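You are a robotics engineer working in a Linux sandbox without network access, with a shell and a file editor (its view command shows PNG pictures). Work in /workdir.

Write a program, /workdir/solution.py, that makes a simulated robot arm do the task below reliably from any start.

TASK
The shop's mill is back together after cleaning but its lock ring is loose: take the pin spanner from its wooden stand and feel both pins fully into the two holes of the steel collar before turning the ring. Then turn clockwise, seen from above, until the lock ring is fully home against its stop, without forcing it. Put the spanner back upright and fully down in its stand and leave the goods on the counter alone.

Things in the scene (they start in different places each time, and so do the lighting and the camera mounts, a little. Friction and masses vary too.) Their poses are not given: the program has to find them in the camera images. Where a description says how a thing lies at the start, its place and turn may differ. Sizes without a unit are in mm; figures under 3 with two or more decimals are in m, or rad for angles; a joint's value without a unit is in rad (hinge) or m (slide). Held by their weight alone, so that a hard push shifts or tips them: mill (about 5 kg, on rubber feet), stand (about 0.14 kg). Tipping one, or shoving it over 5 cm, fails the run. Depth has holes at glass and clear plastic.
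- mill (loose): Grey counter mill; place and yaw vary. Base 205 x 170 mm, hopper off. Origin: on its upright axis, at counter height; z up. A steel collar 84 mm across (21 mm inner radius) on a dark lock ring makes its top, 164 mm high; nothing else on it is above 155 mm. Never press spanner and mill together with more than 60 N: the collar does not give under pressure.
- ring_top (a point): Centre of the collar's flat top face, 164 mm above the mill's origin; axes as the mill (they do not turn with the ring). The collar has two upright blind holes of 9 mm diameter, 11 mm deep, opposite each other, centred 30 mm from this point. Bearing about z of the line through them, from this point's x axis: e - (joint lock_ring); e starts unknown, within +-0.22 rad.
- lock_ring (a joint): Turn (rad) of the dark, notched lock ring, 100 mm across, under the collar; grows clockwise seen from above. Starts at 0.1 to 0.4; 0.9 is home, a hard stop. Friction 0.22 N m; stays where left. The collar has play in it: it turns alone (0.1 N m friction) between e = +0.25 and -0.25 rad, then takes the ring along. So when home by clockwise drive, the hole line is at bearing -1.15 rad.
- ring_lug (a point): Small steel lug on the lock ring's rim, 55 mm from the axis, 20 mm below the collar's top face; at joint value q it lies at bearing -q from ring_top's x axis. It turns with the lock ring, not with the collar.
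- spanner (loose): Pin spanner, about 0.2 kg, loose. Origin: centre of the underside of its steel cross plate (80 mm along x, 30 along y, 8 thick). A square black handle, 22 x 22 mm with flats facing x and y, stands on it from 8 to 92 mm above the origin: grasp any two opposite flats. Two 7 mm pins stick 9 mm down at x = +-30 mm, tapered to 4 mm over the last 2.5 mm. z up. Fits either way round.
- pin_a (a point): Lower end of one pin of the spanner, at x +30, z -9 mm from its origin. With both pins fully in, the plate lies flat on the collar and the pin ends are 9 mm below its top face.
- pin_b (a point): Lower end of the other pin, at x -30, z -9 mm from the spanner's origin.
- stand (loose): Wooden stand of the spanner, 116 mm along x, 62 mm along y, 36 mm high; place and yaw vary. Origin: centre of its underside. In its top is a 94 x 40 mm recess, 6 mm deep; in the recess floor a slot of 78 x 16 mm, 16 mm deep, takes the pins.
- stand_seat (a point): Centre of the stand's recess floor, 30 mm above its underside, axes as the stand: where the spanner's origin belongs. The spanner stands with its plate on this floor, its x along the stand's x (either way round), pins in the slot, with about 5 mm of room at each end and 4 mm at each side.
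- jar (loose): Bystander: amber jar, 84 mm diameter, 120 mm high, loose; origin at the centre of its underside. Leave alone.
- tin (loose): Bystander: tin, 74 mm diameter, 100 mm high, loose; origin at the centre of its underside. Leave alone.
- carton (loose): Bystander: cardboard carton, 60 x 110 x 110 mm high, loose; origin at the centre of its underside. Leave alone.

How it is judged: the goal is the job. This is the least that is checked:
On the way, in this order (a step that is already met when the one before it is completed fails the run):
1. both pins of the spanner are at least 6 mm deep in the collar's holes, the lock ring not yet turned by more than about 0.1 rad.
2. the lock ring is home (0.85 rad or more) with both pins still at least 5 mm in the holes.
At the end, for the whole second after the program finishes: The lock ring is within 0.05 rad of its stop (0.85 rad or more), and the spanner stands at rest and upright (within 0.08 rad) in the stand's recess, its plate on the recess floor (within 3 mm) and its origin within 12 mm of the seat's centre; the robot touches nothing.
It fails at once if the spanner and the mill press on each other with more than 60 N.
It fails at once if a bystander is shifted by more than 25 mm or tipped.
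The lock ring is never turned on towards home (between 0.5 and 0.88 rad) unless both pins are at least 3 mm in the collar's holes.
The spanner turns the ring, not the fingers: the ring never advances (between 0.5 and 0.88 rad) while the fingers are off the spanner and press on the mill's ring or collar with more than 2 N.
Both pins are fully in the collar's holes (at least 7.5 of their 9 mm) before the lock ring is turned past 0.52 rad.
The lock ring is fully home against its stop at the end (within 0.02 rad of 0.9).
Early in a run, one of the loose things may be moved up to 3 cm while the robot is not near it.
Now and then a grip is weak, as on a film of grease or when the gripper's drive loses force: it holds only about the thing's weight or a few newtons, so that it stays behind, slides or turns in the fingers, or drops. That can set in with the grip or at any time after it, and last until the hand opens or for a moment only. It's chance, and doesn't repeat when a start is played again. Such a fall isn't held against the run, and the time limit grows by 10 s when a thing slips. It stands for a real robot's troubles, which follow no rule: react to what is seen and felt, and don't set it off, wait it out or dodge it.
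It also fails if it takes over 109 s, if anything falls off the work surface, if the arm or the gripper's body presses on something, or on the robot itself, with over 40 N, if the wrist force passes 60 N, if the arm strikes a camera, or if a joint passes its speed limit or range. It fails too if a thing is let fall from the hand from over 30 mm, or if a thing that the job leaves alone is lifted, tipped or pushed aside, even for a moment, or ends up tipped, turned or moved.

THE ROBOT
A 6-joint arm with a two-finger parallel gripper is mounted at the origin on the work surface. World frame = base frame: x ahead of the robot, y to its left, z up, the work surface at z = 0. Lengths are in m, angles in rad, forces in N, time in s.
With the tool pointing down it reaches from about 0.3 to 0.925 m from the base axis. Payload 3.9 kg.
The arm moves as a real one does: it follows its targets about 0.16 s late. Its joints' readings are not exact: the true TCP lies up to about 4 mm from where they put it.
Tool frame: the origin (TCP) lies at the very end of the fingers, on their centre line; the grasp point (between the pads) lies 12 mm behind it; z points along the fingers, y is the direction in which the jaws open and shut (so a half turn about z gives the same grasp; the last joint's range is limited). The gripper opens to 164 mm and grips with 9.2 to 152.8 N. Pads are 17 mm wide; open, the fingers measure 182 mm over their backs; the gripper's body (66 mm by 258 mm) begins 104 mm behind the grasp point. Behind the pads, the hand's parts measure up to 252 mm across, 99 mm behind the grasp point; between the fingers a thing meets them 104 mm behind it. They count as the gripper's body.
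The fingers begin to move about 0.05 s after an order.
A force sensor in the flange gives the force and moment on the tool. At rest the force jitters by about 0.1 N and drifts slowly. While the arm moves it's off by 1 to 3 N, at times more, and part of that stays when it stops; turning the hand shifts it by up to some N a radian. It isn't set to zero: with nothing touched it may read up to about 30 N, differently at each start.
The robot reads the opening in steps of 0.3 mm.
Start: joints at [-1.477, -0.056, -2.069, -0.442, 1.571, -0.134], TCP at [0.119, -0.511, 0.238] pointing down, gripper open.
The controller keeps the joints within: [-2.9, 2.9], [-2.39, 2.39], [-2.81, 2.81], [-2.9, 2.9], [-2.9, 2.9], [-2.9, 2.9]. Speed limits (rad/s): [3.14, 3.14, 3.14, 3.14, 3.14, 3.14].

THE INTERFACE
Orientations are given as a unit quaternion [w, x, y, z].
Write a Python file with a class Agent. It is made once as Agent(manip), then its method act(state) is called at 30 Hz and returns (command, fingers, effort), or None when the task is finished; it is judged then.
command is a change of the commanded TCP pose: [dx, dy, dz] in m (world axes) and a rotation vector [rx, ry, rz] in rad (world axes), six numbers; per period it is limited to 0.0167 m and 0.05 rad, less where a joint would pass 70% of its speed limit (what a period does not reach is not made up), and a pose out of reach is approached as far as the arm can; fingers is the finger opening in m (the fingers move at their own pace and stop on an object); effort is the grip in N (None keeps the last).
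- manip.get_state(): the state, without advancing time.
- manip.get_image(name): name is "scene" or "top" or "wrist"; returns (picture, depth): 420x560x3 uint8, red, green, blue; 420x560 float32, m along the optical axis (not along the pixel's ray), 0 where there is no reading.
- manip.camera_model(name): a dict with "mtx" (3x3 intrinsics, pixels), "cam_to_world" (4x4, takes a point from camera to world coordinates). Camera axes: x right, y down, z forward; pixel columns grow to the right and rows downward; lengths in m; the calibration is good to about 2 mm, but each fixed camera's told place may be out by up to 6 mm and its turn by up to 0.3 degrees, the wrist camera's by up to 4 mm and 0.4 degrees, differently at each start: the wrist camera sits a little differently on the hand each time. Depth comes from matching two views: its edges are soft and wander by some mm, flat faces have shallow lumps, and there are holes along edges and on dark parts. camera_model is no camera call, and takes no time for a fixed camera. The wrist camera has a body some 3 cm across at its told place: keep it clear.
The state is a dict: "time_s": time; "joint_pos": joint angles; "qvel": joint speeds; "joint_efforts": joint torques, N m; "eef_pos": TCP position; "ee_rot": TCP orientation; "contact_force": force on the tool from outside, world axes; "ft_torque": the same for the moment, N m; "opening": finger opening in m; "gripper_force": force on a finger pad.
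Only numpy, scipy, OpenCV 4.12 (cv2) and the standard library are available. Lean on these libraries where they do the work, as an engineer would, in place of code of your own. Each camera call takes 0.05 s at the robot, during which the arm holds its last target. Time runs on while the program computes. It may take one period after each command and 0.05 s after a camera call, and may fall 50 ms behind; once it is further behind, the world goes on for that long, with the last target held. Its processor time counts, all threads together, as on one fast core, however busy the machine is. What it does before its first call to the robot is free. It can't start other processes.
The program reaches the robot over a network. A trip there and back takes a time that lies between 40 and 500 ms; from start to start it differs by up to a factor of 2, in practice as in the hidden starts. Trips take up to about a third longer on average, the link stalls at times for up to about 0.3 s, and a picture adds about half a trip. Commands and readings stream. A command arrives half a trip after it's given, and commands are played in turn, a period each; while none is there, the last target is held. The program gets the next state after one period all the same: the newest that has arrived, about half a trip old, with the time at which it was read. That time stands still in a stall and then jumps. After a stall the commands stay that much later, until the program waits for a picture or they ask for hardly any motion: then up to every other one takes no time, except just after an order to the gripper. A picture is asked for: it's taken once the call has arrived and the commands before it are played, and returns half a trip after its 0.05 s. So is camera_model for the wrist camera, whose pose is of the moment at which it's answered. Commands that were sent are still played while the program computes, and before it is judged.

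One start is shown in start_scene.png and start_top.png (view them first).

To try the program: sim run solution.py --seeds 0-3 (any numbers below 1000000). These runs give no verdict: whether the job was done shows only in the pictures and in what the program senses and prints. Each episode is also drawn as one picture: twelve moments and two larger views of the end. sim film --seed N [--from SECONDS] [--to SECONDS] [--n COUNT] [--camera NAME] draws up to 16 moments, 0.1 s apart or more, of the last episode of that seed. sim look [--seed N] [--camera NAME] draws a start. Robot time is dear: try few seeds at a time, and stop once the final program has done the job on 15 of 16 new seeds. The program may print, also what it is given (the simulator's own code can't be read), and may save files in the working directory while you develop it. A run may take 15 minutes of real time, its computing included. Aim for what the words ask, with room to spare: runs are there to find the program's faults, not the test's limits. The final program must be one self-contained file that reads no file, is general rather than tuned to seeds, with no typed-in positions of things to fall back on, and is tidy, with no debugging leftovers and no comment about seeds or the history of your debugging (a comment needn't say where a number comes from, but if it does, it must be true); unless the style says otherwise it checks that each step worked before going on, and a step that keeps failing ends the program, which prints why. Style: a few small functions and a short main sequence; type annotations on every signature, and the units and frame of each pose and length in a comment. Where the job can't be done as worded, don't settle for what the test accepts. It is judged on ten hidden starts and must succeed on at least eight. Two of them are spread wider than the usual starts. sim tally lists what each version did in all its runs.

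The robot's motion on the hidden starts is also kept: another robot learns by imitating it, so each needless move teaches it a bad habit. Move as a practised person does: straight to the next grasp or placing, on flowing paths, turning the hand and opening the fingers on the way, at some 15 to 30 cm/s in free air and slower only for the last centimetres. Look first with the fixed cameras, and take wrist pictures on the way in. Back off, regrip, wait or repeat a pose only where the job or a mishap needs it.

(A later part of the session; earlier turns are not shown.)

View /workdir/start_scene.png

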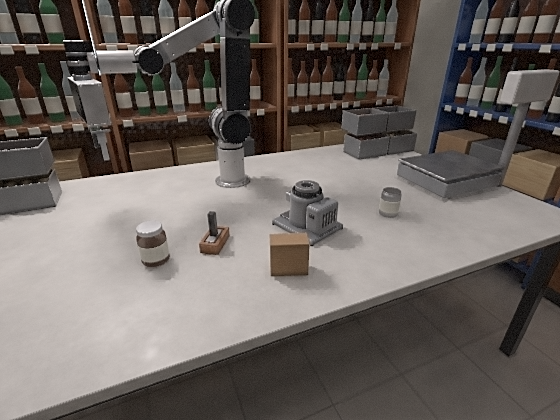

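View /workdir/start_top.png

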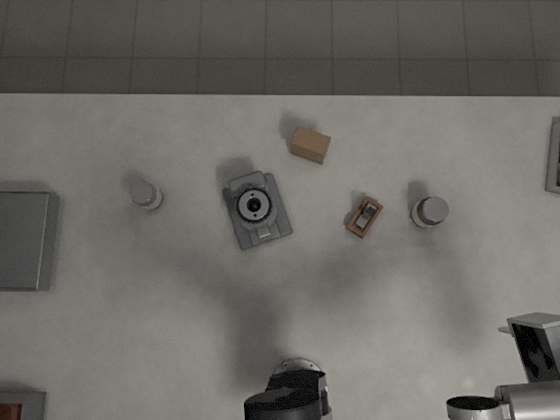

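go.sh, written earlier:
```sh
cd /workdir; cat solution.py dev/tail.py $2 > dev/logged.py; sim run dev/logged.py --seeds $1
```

```bash
cd /workdir && cat -n solution.py | sed -n 1,480p
```

```bash
cd /workdir && cat -n solution.py | sed -n 480,900p
```

```bash
cd /workdir && cat dev/go.sh dev/tail.py dev/t6.py dev/p.py; ls data | wc -l; ls dev
```

```text
     1	"""Tighten the mill's lock ring with the pin spanner, then put the spanner back in its stand.
     2	
     3	Units are m, rad, N and s. Points are in the world frame unless a comment says otherwise.
     4	The hand frame lies at the TCP: x towards the wrist camera, y along the jaws, z up the fingers.
     5	A pose is [x, y, z, yaw, pitch]: the TCP in the world (m), and the hand frame's turn (rad),
     6	first about the world's z, then about its own y.
     7	"""
     8	from collections import deque
     9	from dataclasses import dataclass
    10	from itertools import product
    11	from typing import Any, Callable, Generator, NamedTuple, Optional
    12	
    13	import cv2
    14	import numpy as np
    15	from scipy import ndimage
    16	from scipy.interpolate import BSpline
    17	from scipy.optimize import least_squares
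    18	from scipy.spatial.transform import Rotation
    19	
    20	cv2.setNumThreads(1)
    21	
    22	Array = np.ndarray
    23	Motion = Generator[Array, None, Any]  # yields one TCP command per period
    24	
    25	DT = 1 / 30  # s
    26	UP = np.array([0.0, 0.0, 1.0])
    27	QUARTER = np.pi / 2
    28	TRIES = 6
    29	
    30	# The things (m): heights above the counter, and lengths in each thing's own frame.
    31	COLLAR_Z, HOLE_OFFSET, HOLE_RADIUS = 0.164, 0.030, 0.0045
    32	STAND_Z, STAND_SIZE, RECESS_DEPTH = 0.036, (0.116, 0.062), 0.006
    33	HANDLE_TOP, HANDLE_WIDTH, PLATE_TOP, PLATE_SIZE, PIN_LENGTH = 0.092, 0.022, 0.008, (0.080, 0.030), 0.009
    34	SPANNER_CENTRES = np.array([[0.0, 0.0, 0.004], [0.0, 0.0, 0.050]])  # plate and handle as boxes
    35	SPANNER_HALF_SIZES = np.array([[0.040, 0.015, 0.004], [0.011, 0.011, 0.042]])
    36	HOME_BEARING = -1.15  # rad, hole line from the mill's x axis when the ring is home
    37	
    38	# The robot.
    39	PAD_WIDTH, OPENING = 0.017, 0.050  # m
    40	SHOULDER_Z, ARM_OFFSET = 0.2735, 0.070  # m, the shoulder's height and the arm's offset to the left
    41	UPPER_ARM, FOREARM, WRIST_LINK, HAND_LENGTH = 0.423, 0.356, 0.223, 0.305  # m, from the shoulder to the TCP
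    42	JOINT_ROOM = np.array([2.7, 2.2, 2.72, 2.2, 2.7, 2.75])  # rad either way; the fourth keeps the hand off the forearm
    43	HAND_BOXES = np.array([[[-0.012, -0.040, -0.003], [0.012, 0.040, 0.5]],  # m, hand frame, with a margin: fingers,
    44	                       [[-0.045, -0.140, 0.098], [0.045, 0.140, 0.5]],  # body,
    45	                       [[-0.060, -0.060, 0.200], [0.115, 0.060, 0.5]]])  # camera and wrist
    46	
    47	# Its motion.
    48	GRIP_FORCE, PRESS_FORCE = 100.0, 4.5  # N
    49	GRIP_HEIGHT = 0.045  # m, TCP above the spanner's origin
    50	TRAVEL_Z = 0.27  # m, TCP height at which the held spanner clears the mill
    51	SPEED, NEAR_SPEED, FEEL_SPEED = 0.28, 0.10, 0.008  # m/s
    52	FEEL_LEAD = 0.003  # m, most that the target runs ahead of the arm while feeling; this bounds the force
    53	TURN_SPEED = 1.4  # rad/s
    54	MAX_PITCH = 0.9  # rad
    55	AIM_SHIFTS = 0.002 * np.array([[0, 0, 0], [1, 0, 0], [-1, 0, 0], [0, 1, 0], [0, -1, 0]])  # m, hand frame, per miss
    56	STOP_TORQUE = 0.2  # N m, rise over the ring's friction that marks its stop
    57	
    58	
    59	class Mishap(Exception):
    60	    """A step did not work."""
    61	
    62	
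    63	class Slip(Mishap):
    64	    """The spanner has left the fingers."""
    65	
    66	
    67	class Place(NamedTuple):
    68	    point: Array  # m, world
    69	    yaw: float  # rad, world
    70	
    71	
    72	class Lie(NamedTuple):
    73	    """Full pose of the spanner in some frame."""
    74	    origin: Array  # m
    75	    rotation: Rotation
    76	
    77	
    78	class Grip(NamedTuple):
    79	    origin: Array  # m, the spanner's origin in the hand frame
    80	    tilt: float = 0.0  # rad, the handle's turn about the hand's y
    81	    twist: float = QUARTER  # rad, the plate's long side from the hand's x
    82	
    83	
    84	USUAL_GRIP = Grip(-GRIP_HEIGHT * UP)
    85	
    86	
    87	@dataclass
    88	class Scene:
    89	    """What is known so far. The yaw of a place is the hand's yaw when it holds the spanner there."""
    90	    seat: Place  # the stand's recess floor
    91	    collar: Place  # the collar's top
    92	    mill_yaw: float  # rad, world
    93	    spanner: Place  # where the spanner last stood
    94	    misses: int = 0  # how often the pins have missed the holes
    95	    ring_home: bool = False
    96	    stowed: bool = False  # whether the spanner has been set in the stand
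    97	    fallen_near: Optional[Array] = None  # m, world: where to seek the spanner if it has fallen
    98	    obstacles: Optional[Array] = None  # m, world, N x 3: the things around a fallen spanner
    99	
   100	
   101	# ---------------------------------------------------------------- geometry
   102	
   103	def hand_rotation(yaw: float, pitch: float = 0.0) -> Rotation:
   104	    return Rotation.from_euler("ZY", [yaw, pitch])
   105	
   106	
   107	def heading(yaw: float) -> Array:
   108	    """Level unit vector (world) at a yaw."""
   109	    return np.array([np.cos(yaw), np.sin(yaw), 0.0])
   110	
   111	
   112	def nearest(angle: float, to: float, period: float = np.pi) -> float:
   113	    """The equivalent of an angle that lies closest to another angle."""
   114	    return float(to + (angle - to + period / 2) % period - period / 2)
   115	
   116	
   117	def facing(thing: Place, hand_yaw: float) -> Place:
   118	    """A thing's place with the hand's yaw, close to a given one, that puts the jaws along the thing."""
   119	    return Place(thing.point, nearest(thing.yaw + QUARTER, hand_yaw))
   120	
   121	
   122	def hand_to_world(state: dict) -> Array:
   123	    """4x4 transform of the hand frame as the robot reads it."""
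   124	    frame = np.eye(4)
   125	    frame[:3, :3] = Rotation.from_quat(np.roll(state["ee_rot"], -1)).as_matrix() * [1, -1, -1]
   126	    frame[:3, 3] = state["eef_pos"]
   127	    return frame
   128	
   129	
   130	def pose_for(origin: Array, yaw: float, grip: Grip, lean: float = 0.0) -> Array:
   131	    """Pose that holds the spanner's origin at a world point, the handle leaning about the jaws' axis."""
   132	    pitch = lean - grip.tilt
   133	    return np.r_[origin - hand_rotation(yaw, pitch).apply(grip.origin), yaw, pitch]
   134	
   135	
   136	def held_origin(pose: Array, grip: Grip) -> Array:
   137	    """World point of the held spanner's origin at a pose."""
   138	    return pose[:3] + hand_rotation(*pose[3:]).apply(grip.origin)
   139	
   140	
   141	def raised(pose: Array, height: float) -> Array:
   142	    """A pose moved up along the world's z."""
   143	    return pose + [0.0, 0.0, height, 0.0, 0.0]
   144	
   145	
   146	def view_pose(place: Place, height: float, back: float, grip: Grip = USUAL_GRIP) -> Array:
   147	    """Pose with the spanner's origin a height above a place, set back so that the camera sees the place."""
   148	    return pose_for(place.point + height * UP - back * heading(place.yaw), place.yaw, grip)
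   149	
   150	
   151	def drawn_back(pose: Array, distance: float) -> Array:
   152	    """A pose moved back along the fingers."""
   153	    return pose + np.r_[hand_rotation(*pose[3:]).apply(distance * UP), 0.0, 0.0]
   154	
   155	
   156	def way_to(start: Array, goal: Array, loaded: bool = True) -> list[Array]:
   157	    """Poses to round on the way to a goal: straight up, then hand down over the things and round the base."""
   158	    if np.linalg.norm(goal[:2] - start[:2]) < 0.08 and np.abs(goal[3:] - start[3:]).max() < 0.5:
   159	        return [raised(start, max(0.0, goal[2] - start[2])), goal]
   160	    height = max(TRAVEL_Z, goal[2])
   161	    lift = max(0.075, height - start[2])
   162	    up = [raised(start, lift / 2), np.r_[start[:2], start[2] + lift, start[3], 0.0]]
   163	    middle = np.r_[(start[:2] + goal[:2]) / 2, height, (start[3] + goal[3]) / 2, 0.0]
   164	    middle[:2] *= max(1.0, 0.42 / np.linalg.norm(middle[:2]))
   165	    over = [np.r_[goal[:2], height, goal[3], 0.0]] if abs(goal[4]) > 0.2 else []
   166	    return (up if loaded or start[2] < COLLAR_Z + 0.05 else []) + [middle, *over, goal]
   167	
   168	
   169	def joints_at(pose: Array) -> Array:
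   170	    """Joint angles (rad) for a pose, elbow up; the last is not wrapped."""
   171	    x, y, z = drawn_back(pose, HAND_LENGTH)[:3]
   172	    out = np.sqrt(max(x ** 2 + y ** 2 - ARM_OFFSET ** 2, 0.0))
   173	    base = np.arctan2(y, x) - np.arctan2(ARM_OFFSET, out)
   174	    droop, swing, spin = hand_rotation(pose[3] - base, pose[4]).as_euler("YXZ")
   175	    out, up = out - WRIST_LINK * np.cos(droop), z - SHOULDER_Z + WRIST_LINK * np.sin(droop)
   176	    cosine = (out ** 2 + up ** 2 - UPPER_ARM ** 2 - FOREARM ** 2) / (2 * UPPER_ARM * FOREARM)
   177	    bend = np.arccos(max(cosine, -1.0)) if cosine < 0.9 else np.pi  # beyond reach counts as beyond the range
   178	    shoulder = np.arctan2(out, up) - np.arctan2(FOREARM * np.sin(bend), UPPER_ARM + FOREARM * np.cos(bend))
   179	    return np.array([base, shoulder, -bend, QUARTER + droop - shoulder - bend, QUARTER + swing,
   180	                     nearest(-spin, base - pose[3], 2 * np.pi)])
   181	
   182	
   183	def can_take(pose: Array, things: Array) -> bool:
   184	    """Whether the arm reaches a pose and the way in to it, with the hand clear of some world points."""
   185	    back = drawn_back(pose, 0.06)
   186	    if any((np.abs(joints_at(stop)) > JOINT_ROOM).any() for stop in (pose, back, raised(back, 0.13))):
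   187	        return False
   188	    points = hand_rotation(*pose[3:]).inv().apply(things - pose[:3])[:, None]
   189	    return ((points > HAND_BOXES[:, 0]) & (points < HAND_BOXES[:, 1])).all(axis=2).sum() < 4
   190	
   191	
   192	# ---------------------------------------------------------------- seeing
   193	
   194	class View:
   195	    """One colour and depth picture, with the world point of each pixel (NaN without depth)."""
   196	
   197	    def __init__(self, rgb: Array, depth: Array, mtx: Array, cam_to_world: Array) -> None:
   198	        self.mtx, self.cam_to_world = mtx, cam_to_world
   199	        rows, cols = np.indices(depth.shape)
   200	        rays = np.dstack([cols, rows, np.ones_like(cols)]) @ (cam_to_world[:3, :3] @ np.linalg.inv(mtx)).T
   201	        self.points = cam_to_world[:3, 3] + rays * np.where(depth > 0, depth, np.nan)[..., None]
   202	        counter = np.abs(self.points[..., 2]) < 0.025
   203	        self.counter_z = np.median(self.points[counter][:, 2])  # m, world, as this camera has it
   204	        self.height = self.points[..., 2] - self.counter_z
   205	        self.grey = cv2.cvtColor(rgb, cv2.COLOR_RGB2GRAY).astype(np.float32)
   206	        self.dark = self.grey < 0.55 * np.median(self.grey[counter])
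   207	        red, green, blue = cv2.split(cv2.blur(rgb.astype(np.float32), (3, 3)))
   208	        warmth = (red - blue) / (red + green + blue + 30)
   209	        self.wood = warmth > np.median(warmth[counter]) + 0.045
   210	
   211	    def near(self, point: Array, radius: float) -> Array:
   212	        """Mask of the pixels within a horizontal distance of a world point."""
   213	        return np.hypot(self.points[..., 0] - point[0], self.points[..., 1] - point[1]) < radius
   214	
   215	    def below(self, height: float) -> Array:
   216	        """Mask of the pixels that are clear of anything above a height, and of its blurred outline."""
   217	        return cv2.dilate((self.height > height).astype(np.uint8), np.ones((15, 15))) == 0
   218	
   219	    def sound(self) -> Array:
   220	        """Mask of the pixels that are not at a jump in depth, where the readings blur."""
   221	        distance = np.linalg.norm(self.points - self.cam_to_world[:3, 3], axis=2)
   222	        nearest_seen = ndimage.minimum_filter(np.nan_to_num(distance, nan=np.inf), 3)
   223	        return ndimage.maximum_filter(np.nan_to_num(distance), 3) - nearest_seen < 0.025
   224	
   225	    def seen_towards(self, points: Array) -> Array:
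   226	        """What the camera sees (world points) where it looks towards some world points."""
   227	        u, v, w = self.mtx @ ((points - self.cam_to_world[:3, 3]) @ self.cam_to_world[:3, :3]).T
   228	        rows, cols = self.height.shape
   229	        return self.points[np.rint(v / w).astype(int).clip(0, rows - 1), np.rint(u / w).astype(int).clip(0, cols - 1)]
   230	
   231	    def plan(self, image: Array, centre: Array, half: int, step: float) -> Array:
   232	        """Resample an image on the level plane through centre, step m a pixel: columns along x, rows along y."""
   233	        grid = np.c_[step * np.eye(3)[:, :2], centre - [half * step, half * step, 0] - self.cam_to_world[:3, 3]]
   234	        return cv2.warpPerspective(image, self.mtx @ self.cam_to_world[:3, :3].T @ grid, (2 * half + 1,) * 2,
   235	                                   flags=cv2.INTER_LINEAR | cv2.WARP_INVERSE_MAP)
   236	
   237	    def patches(self, mask: Array, least: int) -> list[Array]:
   238	        """The world points of each connected patch of a mask that has enough pixels."""
   239	        labels = ndimage.label(cv2.dilate(mask.astype(np.uint8), np.ones((3, 3))))[0][mask]
   240	        points = self.points[mask]
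   241	        return [points[labels == i] for i in np.flatnonzero(np.bincount(labels) >= least)]
   242	
   243	
   244	def plateau(z: Array) -> float:
   245	    """Height of the highest flat face among some heights."""
   246	    return float(np.median(z[z > np.percentile(z, 90) - 0.003]))
   247	
   248	
   249	def outline(points: Array, size: tuple[float, float]) -> tuple[float, Place]:
   250	    """The level rectangle around world points: how far (m) it is from a length and width, its top centre and yaw."""
   251	    centre, sides, degrees = cv2.minAreaRect(points[:, :2].astype(np.float32))
   252	    yaw = nearest(np.radians(degrees) + QUARTER * (sides[0] < sides[1]), 0.0)
   253	    return np.abs(np.sort(sides)[::-1] - size).max(), Place(np.r_[centre, plateau(points[:, 2])], yaw)
   254	
   255	
   256	def find_patch(view: View, mask: Array, size: tuple[float, float], slack: float, name: str) -> Place:
   257	    """The patch of a mask whose outline is closest to a length and width, within some slack (m)."""
   258	    outlines = [outline(points, size) for points in view.patches(mask, 150)]  # a side face gives fewer pixels
   259	    error, place = min(outlines, key=lambda found: found[0], default=(np.inf, None))
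   260	    if error > slack:
   261	        raise Mishap(f"the {name} is not to be seen")
   262	    return place
   263	
   264	
   265	def find_stand(view: View, where: Array) -> Place:
   266	    """Centre of the stand's recess floor, sought within a mask."""
   267	    rim = find_patch(view, where & view.wood & (np.abs(view.height - STAND_Z) < 0.012), STAND_SIZE, 0.025, "stand")
   268	    return Place(rim.point - RECESS_DEPTH * UP, rim.yaw)
   269	
   270	
   271	def find_collar(view: View, where: Array) -> Array:
   272	    """Centre of the collar's top face, sought within a mask as a bright ring between dark parts."""
   273	    top = where & (np.abs(view.height - COLLAR_Z) < 0.012)
   274	    centre = find_patch(view, top, (0.09, 0.08), 0.045, "mill's collar").point
   275	    radius = np.hypot(*np.mgrid[-48:49, -48:49])  # mm
   276	    ring = np.where(radius > 48, 0.0, np.where((radius > 21) & (radius < 42), 1.0, -1.0)).astype(np.float32)
   277	    grey = view.plan(view.grey, centre, 78, 0.001)
   278	    hidden = view.plan((view.height > COLLAR_Z + 0.02).astype(np.float32), centre, 78, 0.001) > 0
   279	    match = cv2.matchTemplate(np.where(hidden, 0, grey - grey[48:109, 48:109].mean()), ring, cv2.TM_CCORR)
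   280	    return centre + np.r_[np.subtract(cv2.minMaxLoc(match)[3], 30) * 0.001, 0.0]
   281	
   282	
   283	def hole_bearing(view: View, centre: Array) -> float:
   284	    """Yaw of the darkest pair of opposite spots on the collar's hole circle."""
   285	    grey = cv2.GaussianBlur(view.plan(view.grey, centre, 45, 0.001), (0, 0), 2)
   286	    angles = np.radians(np.arange(360))
   287	    around = ndimage.map_coordinates(grey, 45 + 1000 * HOLE_OFFSET * np.array([np.sin(angles), np.cos(angles)]))
   288	    return float(angles[np.argmin(around[:180] + around[180:])])
   289	
   290	
   291	def find_holes(view: View, centre: Array) -> Place:
   292	    """Midpoint and yaw of the line through the collar's two holes, from a close view."""
   293	    step, half = 0.00025, 34  # m a pixel, pixels
   294	    disc = (np.hypot(*np.mgrid[-22:23, -22:23]) * step > HOLE_RADIUS).astype(np.float32)
   295	    arm, holes = HOLE_OFFSET * heading(hole_bearing(view, centre)), []
   296	    for guess in (centre + arm, centre - arm):
   297	        match = cv2.matchTemplate(view.plan(view.grey, guess, half, step), disc, cv2.TM_CCOEFF_NORMED)
   298	        _, score, _, spot = cv2.minMaxLoc(match)
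   299	        if score < 0.5:
   300	            raise Mishap("a hole of the collar is not to be seen")
   301	        holes.append(guess + np.r_[np.subtract(spot, half - 22) * step, 0.0])
   302	    line = holes[0] - holes[1]
   303	    if abs(np.linalg.norm(line) - 2 * HOLE_OFFSET) > 0.003:
   304	        raise Mishap("the holes seen are not the collar's")
   305	    return Place(np.mean(holes, axis=0), float(np.arctan2(line[1], line[0])))
   306	
   307	
   308	def rough_mill_yaw(view: View, centre: Array) -> float:
   309	    """The long direction of the mill's tall body."""
   310	    tall = view.near(centre, 0.13) & (view.height > 0.07) & (view.height < COLLAR_Z + 0.015)
   311	    body = max(view.patches(tall, 1), key=len)
   312	    x, y = np.linalg.eigh(np.cov(body[:, :2].T))[1][:, -1]
   313	    return nearest(np.arctan2(y, x), 0.0)
   314	
   315	
   316	def fine_mill_yaw(view: View, centre: Array, rough: float) -> float:
   317	    """Yaw of the mill from the straight edges of its base and housing in a close view."""
   318	    body = view.near(centre, 0.135) & ~view.near(centre, 0.06) & ~view.wood & (view.height > 0.012)
   319	    grey = view.plan(view.grey, centre, 200, 0.00075).astype(np.uint8)
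   320	    mask = cv2.dilate(body.astype(np.uint8), np.ones((5, 5))) & view.below(COLLAR_Z + 0.015)
   321	    mask = view.plan(mask, centre, 200, 0.00075)
   322	    ends = cv2.createLineSegmentDetector().detect(grey)[0].reshape(-1, 2, 2)
   323	    middle = ends.mean(axis=1).astype(int).clip(0, 400)
   324	    lines = (ends[:, 1] - ends[:, 0])[mask[middle[:, 1], middle[:, 0]] > 0]
   325	    yaws = np.array([nearest(np.arctan2(y, x), rough, QUARTER) for x, y in lines])
   326	    weights = (lines ** 2).sum(axis=1) * (np.abs(yaws - rough) < 0.3)
   327	    if not weights.any():
   328	        raise Mishap("the mill's edges are not to be seen")
   329	    agree = np.abs(yaws[:, None] - yaws) < 0.025
   330	    best = agree[np.argmax(agree @ weights)]
   331	    return float(np.average(yaws[best], weights=weights[best]))
   332	
   333	
   334	def find_upright_spanner(view: View, floor: Array) -> Optional[Place]:
   335	    """Origin and yaw of the spanner if it stands upright on a floor near a world point."""
   336	    z = view.points[..., 2]
   337	    top = view.near(floor, 0.06) & (np.abs(z - floor[2] - HANDLE_TOP) < 0.015)
   338	    if top.sum() < 50:
   339	        return None
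   340	    top = max(view.patches(top & (np.abs(z - plateau(z[top])) < 0.003), 1), key=len)
   341	    top_error, handle = outline(top, (HANDLE_WIDTH, HANDLE_WIDTH))
   342	    origin = handle.point - HANDLE_TOP * UP
   343	    steel = view.near(origin, 0.05) & ~view.wood & (np.abs(z - origin[2] - PLATE_TOP) < 0.004)
   344	    steel = ndimage.binary_opening(steel, np.ones((3, 3)))
   345	    if top_error > 0.011 or steel.sum() < 200:
   346	        return None
   347	    plate_error, plate = outline(view.points[steel], PLATE_SIZE)
   348	    upright = plate_error < 0.014 and np.linalg.norm((plate.point - origin)[:2]) < 0.007
   349	    return Place(origin, plate.yaw) if upright else None
   350	
   351	
   352	def camera_offset(points: Array, opening: float) -> Array:
   353	    """Error of the wrist camera's told place, from the open fingers among its points (m, hand frame)."""
   354	    x, y, z = points.T
   355	    fingers = (np.abs(z - 0.025) < 0.015) & (np.abs(x) < 0.02) & (np.abs(np.abs(y) - opening / 2 - 0.005) < 0.014)
   356	    pads = np.percentile(y[fingers & (y > 0)], 20), np.percentile(y[fingers & (y < 0)], 80)
   357	    return np.array([np.percentile(x[fingers], 80) - PAD_WIDTH / 2, np.mean(pads), 0.0])
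   358	
   359	
   360	def measure_grip(points: Array) -> Grip:
   361	    """How the spanner hangs between the jaws, from the points of a wrist view (m, hand frame)."""
   362	    x, y, z = points[(np.abs(points) < [0.05, 0.036, 0.1]).all(axis=1)].T
   363	    wings = (np.abs(y) > 0.024) & (z < -0.005)
   364	    plate_z = np.percentile(z[wings], 60) if wings.any() else np.nan
   365	    face = (np.abs(y) < 0.007) & (z > plate_z + 0.01) & (z < plate_z + 0.07)
   366	    if min(wings.sum(), face.sum()) < 60:
   367	        raise Mishap("the spanner is not to be seen in the hand")
   368	    slope = np.polyfit(z[face], x[face], 1)[0]
   369	    tilt = float(np.arctan(slope)) if abs(slope) > 0.05 else 0.0
   370	    axis_x = np.median(x[face] - np.tan(tilt) * (z[face] - plate_z)) - HANDLE_WIDTH / 2 / np.cos(tilt)
   371	    middle = np.argsort(np.abs(x[wings] - axis_x))[:wings.sum() // 3]
   372	    top = np.array([axis_x, 0.0, np.median(z[wings][middle])])
   373	    return Grip(top - hand_rotation(0.0, tilt).apply(PLATE_TOP * UP), tilt)
   374	
   375	
   376	def gap_under_plate(points: Array, grip: Grip) -> float:
   377	    """Height of the held spanner's plate over the collar, from the points of a wrist view (m, hand frame)."""
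   378	    x, y, z = hand_rotation(0.0, -grip.tilt).apply(points - grip.origin).T
   379	    collar = (np.abs(x - 0.031) < 0.006) & (np.abs(y) < 0.015) & (np.abs(z) < 0.02)
   380	    return float(-np.median(z[collar])) if collar.sum() > 50 else np.inf
   381	
   382	
   383	def spanner_distances(points: Array, lie: Lie) -> Array:
   384	    """Signed distances (m, N x 2) of points from the spanner's plate and handle."""
   385	    local = (points - lie.origin) @ lie.rotation.as_matrix()
   386	    beyond = np.abs(local[:, None] - SPANNER_CENTRES) - SPANNER_HALF_SIZES
   387	    return np.linalg.norm(beyond.clip(min=0), axis=2) + beyond.max(axis=2).clip(max=0)
   388	
   389	
   390	def fit_spanner(points: Array, guesses: list[Lie]) -> tuple[float, Lie]:
   391	    """Fit the spanner's shape to points from the likeliest guesses; returns the best score (0 to 1) and pose."""
   392	    points = points[::1 + len(points) // 500]
   393	
   394	    def lie_of(values: Array) -> Lie:
   395	        return Lie(values[:3], Rotation.from_rotvec(values[3:]))
   396	
   397	    def misfit(values: Array) -> Array:
   398	        return spanner_distances(points, lie_of(values)).min(axis=1)
   399	
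   400	    def refined(values: Array) -> tuple[float, Lie]:
   401	        for reach in (0.004, 0.0015):
   402	            values = least_squares(misfit, values, loss="arctan", f_scale=reach, x_scale=[0.01] * 3 + [0.2] * 3,
   403	                                   max_nfev=10).x
   404	        distances = misfit(values)
   405	        return np.sum(np.abs(distances) < 0.002) / max(np.sum(distances < 0.01), 50), lie_of(values)
   406	
   407	    starts = sorted((np.r_[guess.origin, guess.rotation.as_rotvec()] for guess in guesses),
   408	                    key=lambda values: np.abs(misfit(values)).clip(max=0.006).sum())
   409	    return max((refined(values) for values in starts[:3]), key=lambda fit: fit[0])
   410	
   411	
   412	def find_fallen_spanner(view: View, where: Array, mill: Array) -> Optional[Lie]:
   413	    """World pose of the spanner however it lies, sought within a mask from the dark patches of its handle."""
   414	    solid, sound = where & ~view.wood & (view.height > 0.006), view.sound()
   415	    skeleton = np.r_[np.linspace([-0.036, 0, 0.004], [0.036, 0, 0.004], 8), np.linspace(0.015 * UP, 0.088 * UP, 8)]
   416	    fits = []
   417	    for patch in view.patches(solid & view.dark, 100):
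   418	        centre = patch.mean(axis=0)
   419	        spread, axes = np.linalg.eigh(np.cov(patch.T))
   420	        if not 0.01 < np.sqrt(spread[2]) < 0.05 or np.sqrt(spread[1]) > 0.018:
   421	            continue
   422	        guesses = []
   423	        for sign, roll, along in product((1, -1), np.arange(8) * np.pi / 8, (0.035, 0.045, 0.055, 0.065)):
   424	            rotation = Rotation.align_vectors([sign * axes[:, 2]], [UP])[0] * hand_rotation(roll)
   425	            guesses.append(Lie(centre - 0.008 * UP - rotation.apply(along * UP), rotation))
   426	        score, lie = fit_spanner(view.points[solid & sound & view.near(centre, 0.085)], guesses)
   427	        seen = view.seen_towards(lie.origin + lie.rotation.apply(skeleton))
   428	        score *= np.mean(spanner_distances(seen, lie).min(axis=1) < 0.004)
   429	        if score > (0.72 if np.linalg.norm((centre - mill)[:2]) < 0.16 else 0.6):  # the mill has look-alike edges
   430	            fits.append((score, lie))
   431	    return max(fits, key=lambda fit: fit[0], default=(0.0, None))[1]
   432	
   433	
   434	def find_obstacles(view: View, lowest: float) -> Array:
   435	    """World points, N x 3, of the things on the counter that stand higher than a given height."""
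   436	    return view.points[view.sound() & view.below(0.2) & (view.height > lowest)][::3] - view.counter_z * UP
   437	
   438	
   439	def fit_grip(points: Array, planned: Grip) -> Grip:
   440	    """How a spanner taken at a slant sits between the jaws, from the points of a wrist view (m, hand frame)."""
   441	    x, y, z = points.T
   442	    fingers = (np.abs(x) < 0.016) & (np.abs(y) > 0.009) & (z > -0.008)
   443	    guesses = []
   444	    for tilt, slide in product(planned.tilt + np.array([-0.2, 0.0, 0.2]), (-0.01, 0.0, 0.01)):
   445	        rotation = Rotation.from_euler("YZ", [tilt, planned.twist])
   446	        guesses.append(Lie(rotation.apply((slide - np.linalg.norm(planned.origin)) * UP), rotation))
   447	    score, lie = fit_spanner(points[(np.abs(points) < [0.1, 0.045, 0.1]).all(axis=1) & ~fingers], guesses)
   448	    if score < 0.5:
   449	        raise Mishap("the spanner is not to be seen in the hand")
   450	    x, _, z = lie.rotation.apply(UP)
   451	    return Grip(lie.origin * [1, 0, 1], float(np.arctan2(x, z)), planned.twist)
   452	
   453	
   454	# ---------------------------------------------------------------- moving
   455	
   456	class Robot:
   457	    """Streams commands to the arm and keeps its target pose."""
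   458	
   459	    def __init__(self, manip: Any) -> None:
   460	        self.manip = manip
   461	        self.state = manip.get_state()
   462	        self.recent = deque([self.state] * 4, maxlen=4)
   463	        joints = self.state["joint_pos"]
   464	        self.pose = np.r_[self.state["eef_pos"], joints[0] - joints[5], 0.0]
   465	        self.rotation = hand_rotation(*self.pose[3:])  # the hand's turn as commanded so far
   466	        self.fingers = OPENING
   467	        self.grip: Optional[Grip] = None  # how the spanner is held, if it is
   468	        camera = manip.camera_model("wrist")
   469	        self.mtx = camera["mtx"]
   470	        self.cam_to_hand = np.linalg.inv(hand_to_world(self.state)) @ camera["cam_to_world"]
   471	        view = View(*manip.get_image("wrist"), self.mtx, camera["cam_to_world"])
   472	        self.cam_to_hand[:3, 3] -= camera_offset(self.in_hand(view), self.state["opening"])
   473	
   474	    def update(self, state: dict) -> None:
   475	        self.state = state
   476	        self.recent.append(state)
   477	
   478	    def wrench(self) -> Array:
   479	        """Smoothed force (N, world) and moment about the vertical (N m), not zeroed."""
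   480	        return np.mean([np.r_[s["contact_force"], s["ft_torque"][2]] for s in self.recent], axis=0)
```

```text
   480	        return np.mean([np.r_[s["contact_force"], s["ft_torque"][2]] for s in self.recent], axis=0)
   481	
   482	    def stalled(self) -> bool:
   483	        """Whether the link has stopped bringing new readings."""
   484	        return self.recent[-1]["time_s"] == self.recent[-3]["time_s"]
   485	
   486	    def lag(self) -> float:
   487	        """Distance (m) from the TCP's reading to its target."""
   488	        return float(np.linalg.norm(self.state["eef_pos"] - self.pose[:3]))
   489	
   490	    def grip_is_firm(self) -> bool:
   491	        """Whether the pads press with full force, on the handle's flats rather than prised open by its edges."""
   492	        gap = self.state["opening"] - HANDLE_WIDTH
   493	        return self.state["gripper_force"] > 0.9 * GRIP_FORCE and -0.003 < gap < 0.0007
   494	
   495	    def in_hand(self, view: View) -> Array:
   496	        """The points of a wrist view, N x 3, in the hand frame."""
   497	        frame = view.cam_to_world @ np.linalg.inv(self.cam_to_hand)
   498	        return (view.points.reshape(-1, 3) - frame[:3, 3]) @ frame[:3, :3]
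   499	
   500	    def fixed_view(self, name: str) -> View:
   501	        camera = self.manip.camera_model(name)
   502	        return View(*self.manip.get_image(name), camera["mtx"], camera["cam_to_world"])
   503	
   504	    def step(self, pose: Array) -> Motion:
   505	        """Spend one period moving the target to a pose."""
   506	        turn = (hand_rotation(*pose[3:]) * self.rotation.inv()).as_rotvec()
   507	        turn *= 0.05 / max(0.05, np.linalg.norm(turn))
   508	        command = np.r_[pose[:3] - self.pose[:3], turn]
   509	        self.pose, self.rotation = pose.copy(), Rotation.from_rotvec(turn) * self.rotation
   510	        yield command
   511	        if self.grip and self.state["opening"] < HANDLE_WIDTH - 0.005:
   512	            self.grip = None
   513	            raise Slip("the spanner slipped out of the fingers")
   514	
   515	    def wait_until(self, done: Callable[[], bool], timeout: float) -> Motion:
   516	        for _ in range(round(timeout / DT)):
   517	            yield from self.step(self.pose)
   518	            if done():
   519	                return True
   520	        return False
   521	
   522	    def arrive(self, within: float) -> Motion:
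   523	        """Wait until the TCP is within a distance of its target."""
   524	        if not (yield from self.wait_until(lambda: self.lag() < within, 1.5)):
   525	            self.pose[:3] = self.state["eef_pos"]
   526	            self.rotation = Rotation.from_matrix(hand_to_world(self.state)[:3, :3])
   527	            raise Mishap("the arm did not reach its target")
   528	
   529	    def glide(self, *poses: Array, speed: float = SPEED, end_speed: float = 0.0) -> Motion:
   530	        """Follow one smooth curve to the last pose, rounding the poses before it."""
   531	        control = np.array([self.pose, *poses])
   532	        degree = min(2, len(poses))
   533	        knots = np.r_[[0] * degree, np.linspace(0, 1, len(control) - degree + 1), [1] * degree]
   534	        path = BSpline(knots, control, degree)(np.linspace(0, 1, 300))
   535	        steps = np.diff(path, axis=0)
   536	        turns = np.linalg.norm(steps[:, 3:] * [1, 2], axis=1) * speed / TURN_SPEED
   537	        along = np.r_[0, np.cumsum(np.maximum(np.linalg.norm(steps[:, :3], axis=1), turns) + 1e-9)]
   538	        done, pace, acceleration = 0.0, 0.0, 0.6  # m, m/s, m/s^2
   539	        while done < along[-1]:
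   540	            braking = np.sqrt(end_speed ** 2 + acceleration * (along[-1] - done))
   541	            pace = min(speed, pace + acceleration * DT, braking)
   542	            done += pace * DT
   543	            yield from self.step(np.array([np.interp(done, along, axis) for axis in path.T]))
   544	
   545	    def wrist_view(self) -> Motion:
   546	        """Take a wrist picture as soon as the arm has come to rest."""
   547	        yield from self.arrive(0.004)
   548	        rgb, depth = self.manip.get_image("wrist")
   549	        self.update(self.manip.get_state())
   550	        return View(rgb, depth, self.mtx, hand_to_world(self.state) @ self.cam_to_hand)
   551	
   552	    def look_from(self, *poses: Array) -> Motion:
   553	        """Glide to a pose in free air, take a wrist picture and match the target to the arm's reading."""
   554	        yield from self.glide(*poses)
   555	        view = yield from self.wrist_view()
   556	        if np.abs(self.state["qvel"]).max() < 0.02:
   557	            self.pose[:3] = self.state["eef_pos"]
   558	        return view
   559	
   560	    def set_down(self, seat: Array) -> Motion:
   561	        """Feel down to a seat pose, giving way sideways, until the spanner bears lightly on something."""
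   562	        start, zero = self.pose[2], self.wrench()
   563	        drift = zero - 5.0, zero + 5.0  # N, the range in which a reading may still be the sensor's own error
   564	        for period in range(round(5.0 / DT)):
   565	            tcp_z = self.state["eef_pos"][2]
   566	            if period < 20 and tcp_z > start:
   567	                zero = self.wrench().clip(*drift)  # the readings are still those of free air
   568	            force = (self.wrench() - zero)[:3]
   569	            short = tcp_z > seat[2] + 0.003  # a tapered pin may need a firmer push
   570	            if force[2] > PRESS_FORCE * (2 if short else 1) or self.pose[2] < seat[2] - 0.005:
   571	                break
   572	            sink = FEEL_SPEED if self.pose[2] > seat[2] + 0.0005 and force[2] < PRESS_FORCE else FEEL_SPEED / 3
   573	            if self.pose[2] < min(tcp_z, start) - FEEL_LEAD:
   574	                sink = 0.0
   575	            aside = 0.0005 * (force[:2] - force[:2].clip(-1.5, 1.5))  # m/s
   576	            yield from self.step(self.pose + np.r_[aside, -sink, 0.0, 0.0] * DT * (not self.stalled()))
   577	        overshoot = self.state["eef_pos"][2] - self.pose[2]
   578	        yield from self.step(raised(self.pose, max(0.0, overshoot - 0.0005)))
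   579	
   580	    def close(self, grip: Grip) -> Motion:
   581	        """Close the fingers on the handle, and once more if the hold is not firm."""
   582	        yield from self.arrive(0.010)
   583	        for _ in range(2):
   584	            self.fingers = 0.0
   585	            if (yield from self.wait_until(self.grip_is_firm, 1.2)):
   586	                self.grip = grip
   587	                return
   588	            yield from self.release()
   589	        raise Mishap("the fingers get no firm hold on the handle")
   590	
   591	    def release(self) -> Motion:
   592	        self.grip, self.fingers = None, OPENING
   593	        if not (yield from self.wait_until(lambda: self.state["opening"] > HANDLE_WIDTH + 0.006, 1.5)):
   594	            raise Mishap("the fingers did not open")
   595	
   596	
   597	# ---------------------------------------------------------------- the steps of the job
   598	
   599	def survey(robot: Robot) -> Scene:
   600	    """Find the stand and the mill from above, and choose which way round to hold the spanner."""
   601	    view = robot.fixed_view("top")
   602	    reach = view.near(np.zeros(3), 0.9) & ~view.near(np.zeros(3), 0.2)
   603	    stand, centre = find_stand(view, reach), find_collar(view, reach)
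   604	    mill_yaw = rough_mill_yaw(view, centre)
   605	    holes_yaw = mill_yaw + np.clip(nearest(hole_bearing(view, centre) - mill_yaw, -0.25), -0.7, 0.2)
   606	
   607	    def cost(yaws: tuple[float, float]) -> float:
   608	        """Of the hand's yaws at stand and mill: stay in the wrist's range, turn little, let the camera lead."""
   609	        at_stand, at_mill = yaws
   610	        at_home = at_mill + mill_yaw + HOME_BEARING - holes_yaw
   611	        stops = [(stand.point, at_stand), (centre, at_mill), (centre, at_home)]
   612	        wrist = max(abs(joints_at(np.r_[point, yaw, 0.0])[5]) for point, yaw in stops)
   613	        turning = abs(at_mill - at_stand) + abs(at_home - at_stand)
   614	        return 100 * max(0.0, wrist - JOINT_ROOM[5]) + 0.2 * turning - heading(at_mill) @ (centre - stand.point)
   615	
   616	    sides = np.array([-QUARTER, QUARTER])
   617	    at_stand, at_mill = min(product(stand.yaw + sides, holes_yaw + sides), key=cost)
   618	    seat = Place(stand.point, at_stand)
   619	    return Scene(seat, Place(centre, at_mill), mill_yaw, spanner=seat)
   620	
   621	
   622	def pick_up(robot: Robot, scene: Scene) -> Motion:
   623	    """Look at the standing spanner from above and take it by the handle, unless it is held already."""
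   624	    if robot.grip:
   625	        return
   626	    robot.fingers = OPENING
   627	    view = yield from robot.look_from(*way_to(robot.pose, view_pose(scene.spanner, 0.105, 0.01), loaded=False))
   628	    spanner = find_upright_spanner(view, scene.spanner.point)
   629	    if spanner is None:
   630	        scene.fallen_near = scene.spanner.point
   631	        raise Mishap("the spanner does not stand where it was")
   632	    scene.spanner, scene.stowed = facing(spanner, scene.spanner.yaw), False
   633	    if np.linalg.norm(spanner.point - scene.seat.point) < 0.06:  # it stands in the stand, which may have moved
   634	        scene.seat = scene.spanner
   635	    grasp = pose_for(*scene.spanner, USUAL_GRIP)
   636	    yield from robot.glide(raised(grasp, 0.08), raised(grasp, 0.05), grasp)
   637	    yield from robot.close(USUAL_GRIP)
   638	
   639	
   640	def insert(robot: Robot, scene: Scene) -> Motion:
   641	    """Carry the spanner to the mill and feel its pins into the holes."""
   642	    view = yield from robot.look_from(*way_to(robot.pose, view_pose(scene.collar, 0.07, 0.045)))
   643	    robot.grip = measure_grip(robot.in_hand(view))
   644	    scene.collar = Place(find_collar(view, view.near(scene.collar.point, 0.11)), scene.collar.yaw)
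   645	    scene.collar = facing(find_holes(view, scene.collar.point), scene.collar.yaw)
   646	    scene.mill_yaw = fine_mill_yaw(view, scene.collar.point, scene.mill_yaw)
   647	    seat = pose_for(*scene.collar, robot.grip)
   648	    seat[:3] += hand_rotation(seat[3]).apply(AIM_SHIFTS[scene.misses % len(AIM_SHIFTS)])
   649	    yield from robot.glide(raised(seat, 0.035), raised(seat, PIN_LENGTH + 0.002), end_speed=FEEL_SPEED)
   650	    yield from robot.set_down(seat)
   651	
   652	
   653	def check_seated(robot: Robot, scene: Scene) -> Motion:
   654	    """See that the plate lies on the collar, and how the spanner now sits in the hand."""
   655	    points = robot.in_hand((yield from robot.wrist_view()))
   656	    robot.grip = measure_grip(points)
   657	    if gap_under_plate(points, robot.grip) > 0.0012:
   658	        scene.misses += 1
   659	        raise Mishap("the pins are not fully in the holes")
   660	    scene.spanner = scene.collar
   661	
   662	
   663	def turn(robot: Robot, scene: Scene) -> Motion:
   664	    """Turn clockwise, slowing before the stop; returns whether the stop was felt with a firm grip."""
   665	    grip, zero = robot.grip, robot.wrench()
   666	    axis = held_origin(robot.pose, grip)  # m, world
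   667	    yaw, rate, friction = robot.pose[3], 0.0, 0.35  # rad, rad/s, N m
   668	    home = nearest(scene.mill_yaw + HOME_BEARING + QUARTER, yaw - 0.6)  # rad, the hand's yaw at the stop
   669	    while robot.grip_is_firm():
   670	        load = robot.wrench() - zero
   671	        if yaw > home:
   672	            friction = min(load[3], 0.6)
   673	        if load[3] > friction + STOP_TORQUE:
   674	            break
   675	        if yaw < home - 0.2:
   676	            raise Mishap("the ring's stop was not felt")
   677	        rate = min(rate + 2.0 * DT, np.clip(3.0 * (yaw - home + 0.02), 0.05, 0.7))
   678	        yaw -= rate * DT * (not robot.stalled())
   679	        axis[:2] += 0.0005 * DT * (load[:2] - load[:2].clip(-3, 3))
   680	        scene.spanner = scene.collar = Place(scene.collar.point, yaw)
   681	        yield from robot.step(pose_for(axis, yaw, grip))
   682	    felt = robot.grip_is_firm() and yaw < home + 0.05
   683	    yield from robot.glide(pose_for(axis, yaw + 0.055, grip))  # takes the load off the pins
   684	    return felt
   685	
   686	
   687	def tighten(robot: Robot, scene: Scene) -> Motion:
   688	    """Turn the ring home with the pins fully in, taking a fresh hold if the grip gives."""
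   689	    for _ in range(TRIES):
   690	        yield from check_seated(robot, scene)
   691	        slid = robot.grip.tilt or np.linalg.norm(robot.grip.origin - USUAL_GRIP.origin) > 0.01
   692	        if not slid and robot.grip_is_firm() and (yield from turn(robot, scene)):
   693	            scene.ring_home = True
   694	            return
   695	        print("Taking a fresh hold on the spanner")
   696	        grasp = pose_for(held_origin(robot.pose, robot.grip), robot.pose[3], USUAL_GRIP)
   697	        yield from robot.release()
   698	        yield from robot.glide(grasp)
   699	        yield from robot.close(USUAL_GRIP)
   700	    raise Mishap("the ring does not go home")
   701	
   702	
   703	def set_in_stand(robot: Robot, scene: Scene, yaw: float, measure: Callable[[Array], Grip]) -> Motion:
   704	    """Carry the spanner to the stand with the hand at about a given yaw, feel it down and let go."""
   705	    look = view_pose(Place(scene.seat.point, yaw), 0.135, 0.025, robot.grip)
   706	    view = yield from robot.look_from(*way_to(robot.pose, look))
   707	    robot.grip = measure(robot.in_hand(view))
   708	    stand = find_stand(view, view.near(scene.seat.point, 0.13))
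   709	    moved, scene.seat = stand.point - scene.seat.point, facing(stand, scene.seat.yaw)
   710	    if moved @ heading(yaw) < -0.01:
   711	        raise Mishap("the stand has moved and may be partly hidden behind the spanner")
   712	    seat = pose_for(stand.point, nearest(stand.yaw + robot.grip.twist, yaw), robot.grip)
   713	    yield from robot.glide(raised(seat, 0.06), raised(seat, 0.03), raised(seat, PIN_LENGTH + 0.002),
   714	                           end_speed=FEEL_SPEED)
   715	    yield from robot.set_down(seat)
   716	    if robot.state["eef_pos"][2] > seat[2] + 0.6 * RECESS_DEPTH:
   717	        raise Mishap("the spanner did not go down into the recess")
   718	    scene.spanner, scene.stowed, scene.fallen_near = scene.seat, True, None
   719	    yield from robot.release()
   720	
   721	
   722	def check_stowed(robot: Robot, scene: Scene) -> Motion:
   723	    """Take the hand up and away, and see that the spanner stands fully down in the recess."""
   724	    view = yield from robot.look_from(*way_to(robot.pose, view_pose(scene.seat, 0.09, 0.0), loaded=False))
   725	    stand = find_stand(view, view.near(scene.seat.point, 0.13))
   726	    spanner = find_upright_spanner(view, stand.point)
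   727	    if not spanner or (np.abs(spanner.point - stand.point) > [0.008, 0.008, 0.0025]).any():
   728	        scene.stowed = False
   729	        raise Mishap("the spanner is not upright and fully down in its stand")
   730	
   731	
   732	# ---------------------------------------------------------------- a spanner that has fallen
   733	
   734	def search(robot: Robot, scene: Scene) -> Motion:
   735	    """Look around for the spanner and note what is in the way; returns its world pose, unless it stands ready."""
   736	    robot.fingers = OPENING
   737	    for point, yaw in (Place(scene.fallen_near, robot.pose[3]), scene.seat, scene.collar):
   738	        look = view_pose(Place(point * [1, 1, 0], yaw), 0.25, 0.0)
   739	        view = yield from robot.look_from(*way_to(robot.pose, look, loaded=False))
   740	        for place in (scene.seat, scene.collar):
   741	            if find_upright_spanner(view, place.point):
   742	                scene.spanner, scene.stowed, scene.fallen_near = place, place is scene.seat, None
   743	                return None
   744	        if lie := find_fallen_spanner(view, view.below(look[2] - 0.025) & view.near(point, 0.3), scene.collar.point):
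   745	            break
   746	    else:
   747	        raise Mishap("the spanner is nowhere to be seen")
   748	    lie = Lie(lie.origin - view.counter_z * UP, lie.rotation)
   749	    near = find_obstacles(view, 0.01)
   750	    far = np.r_[find_obstacles(robot.fixed_view("top"), 0.02), find_obstacles(robot.fixed_view("scene"), 0.05)]
   751	    far = far[np.linalg.norm(far, axis=1) < 1.0]
   752	    scene.obstacles = np.r_[near[spanner_distances(near, lie).min(axis=1) > 0.012],
   753	                            far[spanner_distances(far, lie).min(axis=1) > 0.03]]
   754	    scene.fallen_near = lie.origin
   755	    return lie
   756	
   757	
   758	def stand_yaw(scene: Scene, grip: Grip) -> Optional[float]:
   759	    """A yaw of the hand at which a grip can set the spanner in its stand, if there is one."""
   760	    if not -MAX_PITCH <= grip.tilt <= 0.3:  # tilted the other way, the plate is hidden from the camera
   761	        return None
   762	    yaws = scene.seat.yaw + QUARTER - grip.twist + np.pi * np.array([0, -1, 1])
   763	    tall = scene.obstacles[scene.obstacles[:, 2] > 0.05]
   764	    return next((yaw for yaw in yaws if can_take(pose_for(scene.seat.point, yaw, grip), tall)), None)
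   765	
   766	
   767	def plan_grasp(scene: Scene, lie: Lie) -> tuple[Array, Grip]:
   768	    """A free grasp of the handle: one that can set the spanner in its stand, or else one from above."""
   769	    long_side, short_side, handle = lie.rotation.as_matrix().T
   770	    twist, jaws = (QUARTER, long_side) if abs(long_side[2]) < abs(short_side[2]) + 0.3 else (0.0, short_side)
   771	    if abs(handle[2]) < 0.7:
   772	        jaws = np.cross(handle, UP)
   773	    grasps, heights = [], (0.055, 0.07, 0.04, 0.028)  # m, of the TCP on the handle
   774	    for turns, pitch, along in product(range(-2, 3), np.linspace(-MAX_PITCH, MAX_PITCH, 13), heights):
   775	        yaw = np.arctan2(jaws[1], jaws[0]) + QUARTER + turns * np.pi
   776	        tilt = float(np.arctan2(handle @ heading(yaw), handle[2]) - pitch)
   777	        pose = np.r_[lie.origin + along * handle, yaw, pitch]
   778	        if abs(tilt) < QUARTER + MAX_PITCH and can_take(pose, scene.obstacles):
   779	            grasps.append((pose, Grip(hand_rotation(0.0, tilt).apply(-along * UP), tilt, twist)))
   780	    if not grasps:
   781	        raise Mishap("the spanner lies where the hand cannot take it")
   782	    direct = [grasp for grasp in grasps if stand_yaw(scene, grasp[1]) is not None]
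   783	    if direct:
   784	        return min(direct, key=lambda grasp: grasp[0][4] ** 2 + 1.5 * grasp[1].tilt ** 2)
   785	    return min(grasps, key=lambda grasp: abs(grasp[0][4]) + 0.1 * (grasp[1].tilt > 0))
   786	
   787	
   788	def plan_laying(scene: Scene, pose: Array, grip: Grip) -> Array:
   789	    """Pose that lays the spanner on the nearest free spot of the counter with room for a slanted grasp."""
   790	    lean = np.copysign(QUARTER, grip.tilt)
   791	    height = PLATE_SIZE[1 if grip.twist else 0] / 2  # m, of the origin when it lies
   792	    spots = [np.array([x, y, height]) for x, y in product(np.arange(0.35, 0.7, 0.04), np.arange(-0.4, 0.41, 0.04))]
   793	    for spot in sorted(spots, key=lambda spot: np.linalg.norm(spot - pose[:3])):
   794	        if np.linalg.norm((scene.obstacles - spot)[:, :2], axis=1).min() < 0.07:
   795	            continue
   796	        for yaw in pose[3] + np.array([0, 1, -1, 2, -2, 3, -3, 4, -4]) * np.pi / 4:
   797	            laying = pose_for(spot, yaw, grip, lean)
   798	            regrasp = np.r_[laying[:3], nearest(yaw + np.pi * (lean > 0), 0.0, 2 * np.pi), -MAX_PITCH]
   799	            if all(can_take(stop + [0, 0, 0, error, 0], scene.obstacles)
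   800	                   for stop, error in product((laying, regrasp), (-0.15, 0.15))):
   801	                return laying
   802	    raise Mishap("there is no free spot to turn the spanner round")
   803	
   804	
   805	def take_fallen(robot: Robot, scene: Scene, lie: Lie) -> Motion:
   806	    """Take the spanner by the handle from its world pose, coming in along the fingers."""
   807	    grasp, grip = plan_grasp(scene, lie)
   808	    back = drawn_back(grasp, 0.06)
   809	    yield from robot.glide(*way_to(robot.pose, raised(back, 0.1), loaded=False), back, drawn_back(grasp, 0.03))
   810	    yield from robot.glide(grasp, speed=NEAR_SPEED)
   811	    yield from robot.close(grip)
   812	
   813	
   814	def lay_down(robot: Robot, scene: Scene) -> Motion:
   815	    """Lay the held spanner on the counter, turned so that it can be taken at a slant."""
   816	    laying = plan_laying(scene, robot.pose, robot.grip)
   817	    yield from robot.glide(*way_to(robot.pose, raised(laying, 0.22)), raised(laying, 0.1), raised(laying, 0.012),
   818	                           end_speed=FEEL_SPEED)
   819	    yield from robot.set_down(raised(laying, -0.003))
   820	    scene.fallen_near = laying[:3]
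   821	    yield from robot.release()
   822	
   823	
   824	def stand_up(robot: Robot, scene: Scene) -> Motion:
   825	    """Take the fallen spanner and set it in its stand, laying it down once more if the hand needs the room."""
   826	    for _ in range(3):
   827	        if not robot.grip:
   828	            lie = yield from search(robot, scene)
   829	            if lie is None:
   830	                return
   831	            yield from take_fallen(robot, scene, lie)
   832	        yaw = stand_yaw(scene, robot.grip)
   833	        if yaw is None:
   834	            yield from lay_down(robot, scene)
   835	        else:
   836	            yield from set_in_stand(robot, scene, yaw, lambda points: fit_grip(points, robot.grip))
   837	        clear = drawn_back(robot.pose, 0.06)
   838	        yield from robot.glide(clear, raised(clear, 0.06))
   839	        if scene.fallen_near is None:
   840	            return
   841	    raise Mishap("the spanner cannot be stood up")
   842	
   843	
   844	# ---------------------------------------------------------------- main sequence
   845	
   846	def remaining_steps(robot: Robot, scene: Scene) -> Motion:
   847	    """Do what is still to be done; each step raises a Mishap if its check fails."""
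   848	    if scene.fallen_near is not None:
   849	        yield from stand_up(robot, scene)
   850	    if not scene.ring_home:
   851	        yield from pick_up(robot, scene)
   852	        yield from insert(robot, scene)
   853	        yield from tighten(robot, scene)
   854	    if not scene.stowed:
   855	        yield from pick_up(robot, scene)
   856	        yield from set_in_stand(robot, scene, scene.seat.yaw, measure_grip)
   857	    yield from check_stowed(robot, scene)
   858	
   859	
   860	def job(robot: Robot) -> Motion:
   861	    """Look, then work through the steps, taking them up again after a mishap."""
   862	    scene = survey(robot)
   863	    for _ in range(TRIES):
   864	        try:
   865	            yield from remaining_steps(robot, scene)
   866	            print("Done: the ring is home and the spanner is back in its stand")
   867	            return
   868	        except Mishap as mishap:
   869	            print(f"At {robot.state['time_s']:.1f} s: {mishap}")
   870	            away = np.linalg.norm((robot.state["eef_pos"] - scene.spanner.point)[:2])
   871	            if isinstance(mishap, Slip) and away > 0.05:
   872	                scene.fallen_near = robot.pose[:3].copy()
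   873	    raise Mishap(f"{TRIES} tries failed")
   874	
   875	
   876	class Agent:
   877	    def __init__(self, manip: Any) -> None:
   878	        self.robot = Robot(manip)
   879	        self.sequence = job(self.robot)
   880	
   881	    def act(self, state: dict) -> Optional[tuple[Array, float, float]]:
   882	        self.robot.update(state)
   883	        try:
   884	            return next(self.sequence), self.robot.fingers, GRIP_FORCE
   885	        except StopIteration:
   886	            return None
   887	        except Mishap as reason:
   888	            print(f"Stopped: {reason}")
   889	            return None
```

```text
cd /workdir; cat solution.py dev/tail.py $2 > dev/logged.py; sim run dev/logged.py --seeds $1


# ---- development logging
import pickle as _pk, os as _os, traceback as _tb, uuid as _uu
np.set_printoptions(precision=4, suppress=True, linewidth=200)
_Agent, _View = Agent, View
_pics = []
_vi = View.__init__
def _init(s, *a):
    _vi(s, *a)
    if hasattr(_cur[0], 'robot'): _pics.append((*[np.array(x) for x in a], dict(_cur[0].robot.state), _cur[0].robot.cam_to_hand.copy()))
View.__init__ = _init
_cur = []
class Agent(_Agent):
    def __init__(s, m):
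        _cur[:] = [s]; _pics.clear(); s.log = []; super().__init__(m)
    def act(s, st):
        try: r = super().act(st)
        except Exception: print(_tb.format_exc()); r = None
        s.log.append((st, s.robot.pose.copy(), s.robot.fingers))
        if r is None:
            w = [(round(float(l[0]['time_s']), 1), round(l[0]['gripper_force'])) for l in s.log if l[2] == 0 and l[0]['opening'] < .0225 and l[0]['gripper_force'] < 70]
            if len(w) > 2: print('WEAK', len(w), w[:3], w[-1])
            n = 'r_' + _uu.uuid4().hex[:4]; _pk.dump((s.log, _pics), open(f'/workdir/data/{n}.pkl', 'wb')); print('LOG', n)
        return r

def _spy(name, show):
    f = globals()[name]
    def g(*a):
        r = f(*a); print(' ', name, show(r, a)); return r
    globals()[name] = g
_spy('gap_under_plate', lambda r, a: '%.2f mm, grip %s %.2f' % (r * 1e3, a[1].origin * 1e3, a[1].tilt))
_spy('plan_grasp', lambda r, a: (r[0], round(r[1].tilt, 2), r[1].twist))
_spy('plan_laying', lambda r, a: r)
_turn = turn
def turn(robot, scene):
    r = yield from _turn(robot, scene)
    h = nearest(scene.mill_yaw + HOME_BEARING + QUARTER, robot.pose[3])
    print('  turn felt', r, 'target beyond home %.3f' % (h - robot.pose[3] + .055), 'mill yaw %.2f' % scene.mill_yaw, scene.collar.point); return r
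_fu = find_upright_spanner
def find_upright_spanner(v, p):
    r = _fu(v, p)
    if _cur[0].robot.state['time_s'] > 15: print('  upright', r and (r.point - p) * 1e3)
    return r
import sys,pickle,time,glob;sys.path.insert(0,'/workdir')
from solution import *
import solution
np.set_printoptions(precision=1,suppress=True,linewidth=200)
f=solution.outline;E=[]
def g(p,s):
    r=f(p,s);E.append(r);return r
solution.outline=g
for fn in sorted(glob.glob('data/r_*')):
    log,pics=pickle.load(open(fn,'rb'));out=[]
    for i,p in enumerate(pics):
        if abs(p[2][0,0]-339)>2 or p[4]['opening']<.045: continue
        v=View(*p[:4]);tcp=p[4]['eef_pos']
        if tcp[2]>.25 and 'a38a' not in fn: continue
        E.clear();t=time.process_time();r=find_upright_spanner(v,np.r_[tcp[:2],.164 if tcp[2]>.25 else .03]);t=time.process_time()-t
        out.append('%s(%s|%.1f)'%('Y' if r else 'n',' '.join('%.1f'%(e[0]*1e3) for e in E),np.linalg.norm((E[0][1].point-E[-1][1].point)[:2])*1e3 if E else 0))
    print(fn[-8:-4],*out,'%.3f'%t)
import sys,pickle;sys.path.insert(0,'/workdir')
from solution import *
rows=[]
for n in sys.argv[1:]:
    log,pics=pickle.load(open(f'data/r_{n}.pkl','rb'))
    ims=[cv2.resize(p[0][50:280,140:420,::-1],None,fx=1.25,fy=1.25,interpolation=cv2.INTER_CUBIC) for p in pics[1:]]
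    ims+=[ims[0]*0]*(-len(ims)%5)
    rows+=[np.hstack(ims[i:i+5]) for i in range(0,len(ims),5)]
cv2.imwrite('pics/a.png',np.vstack(rows))
84
drop0.py
drop1.py
drop2.py
g.py
go.sh
k.py
l.py
logged.py
miss.py
p.py
probe0.py
probe1.py
rim.py
t0.py
t1.py
t10.py
t11.py
t12.py
t2.py
t3.py
t4.py
t5.py
t6.py
t7.py
t8.py
t9.py
tail.py
v.py
v1.py
v2.py
v2_solution.py
```

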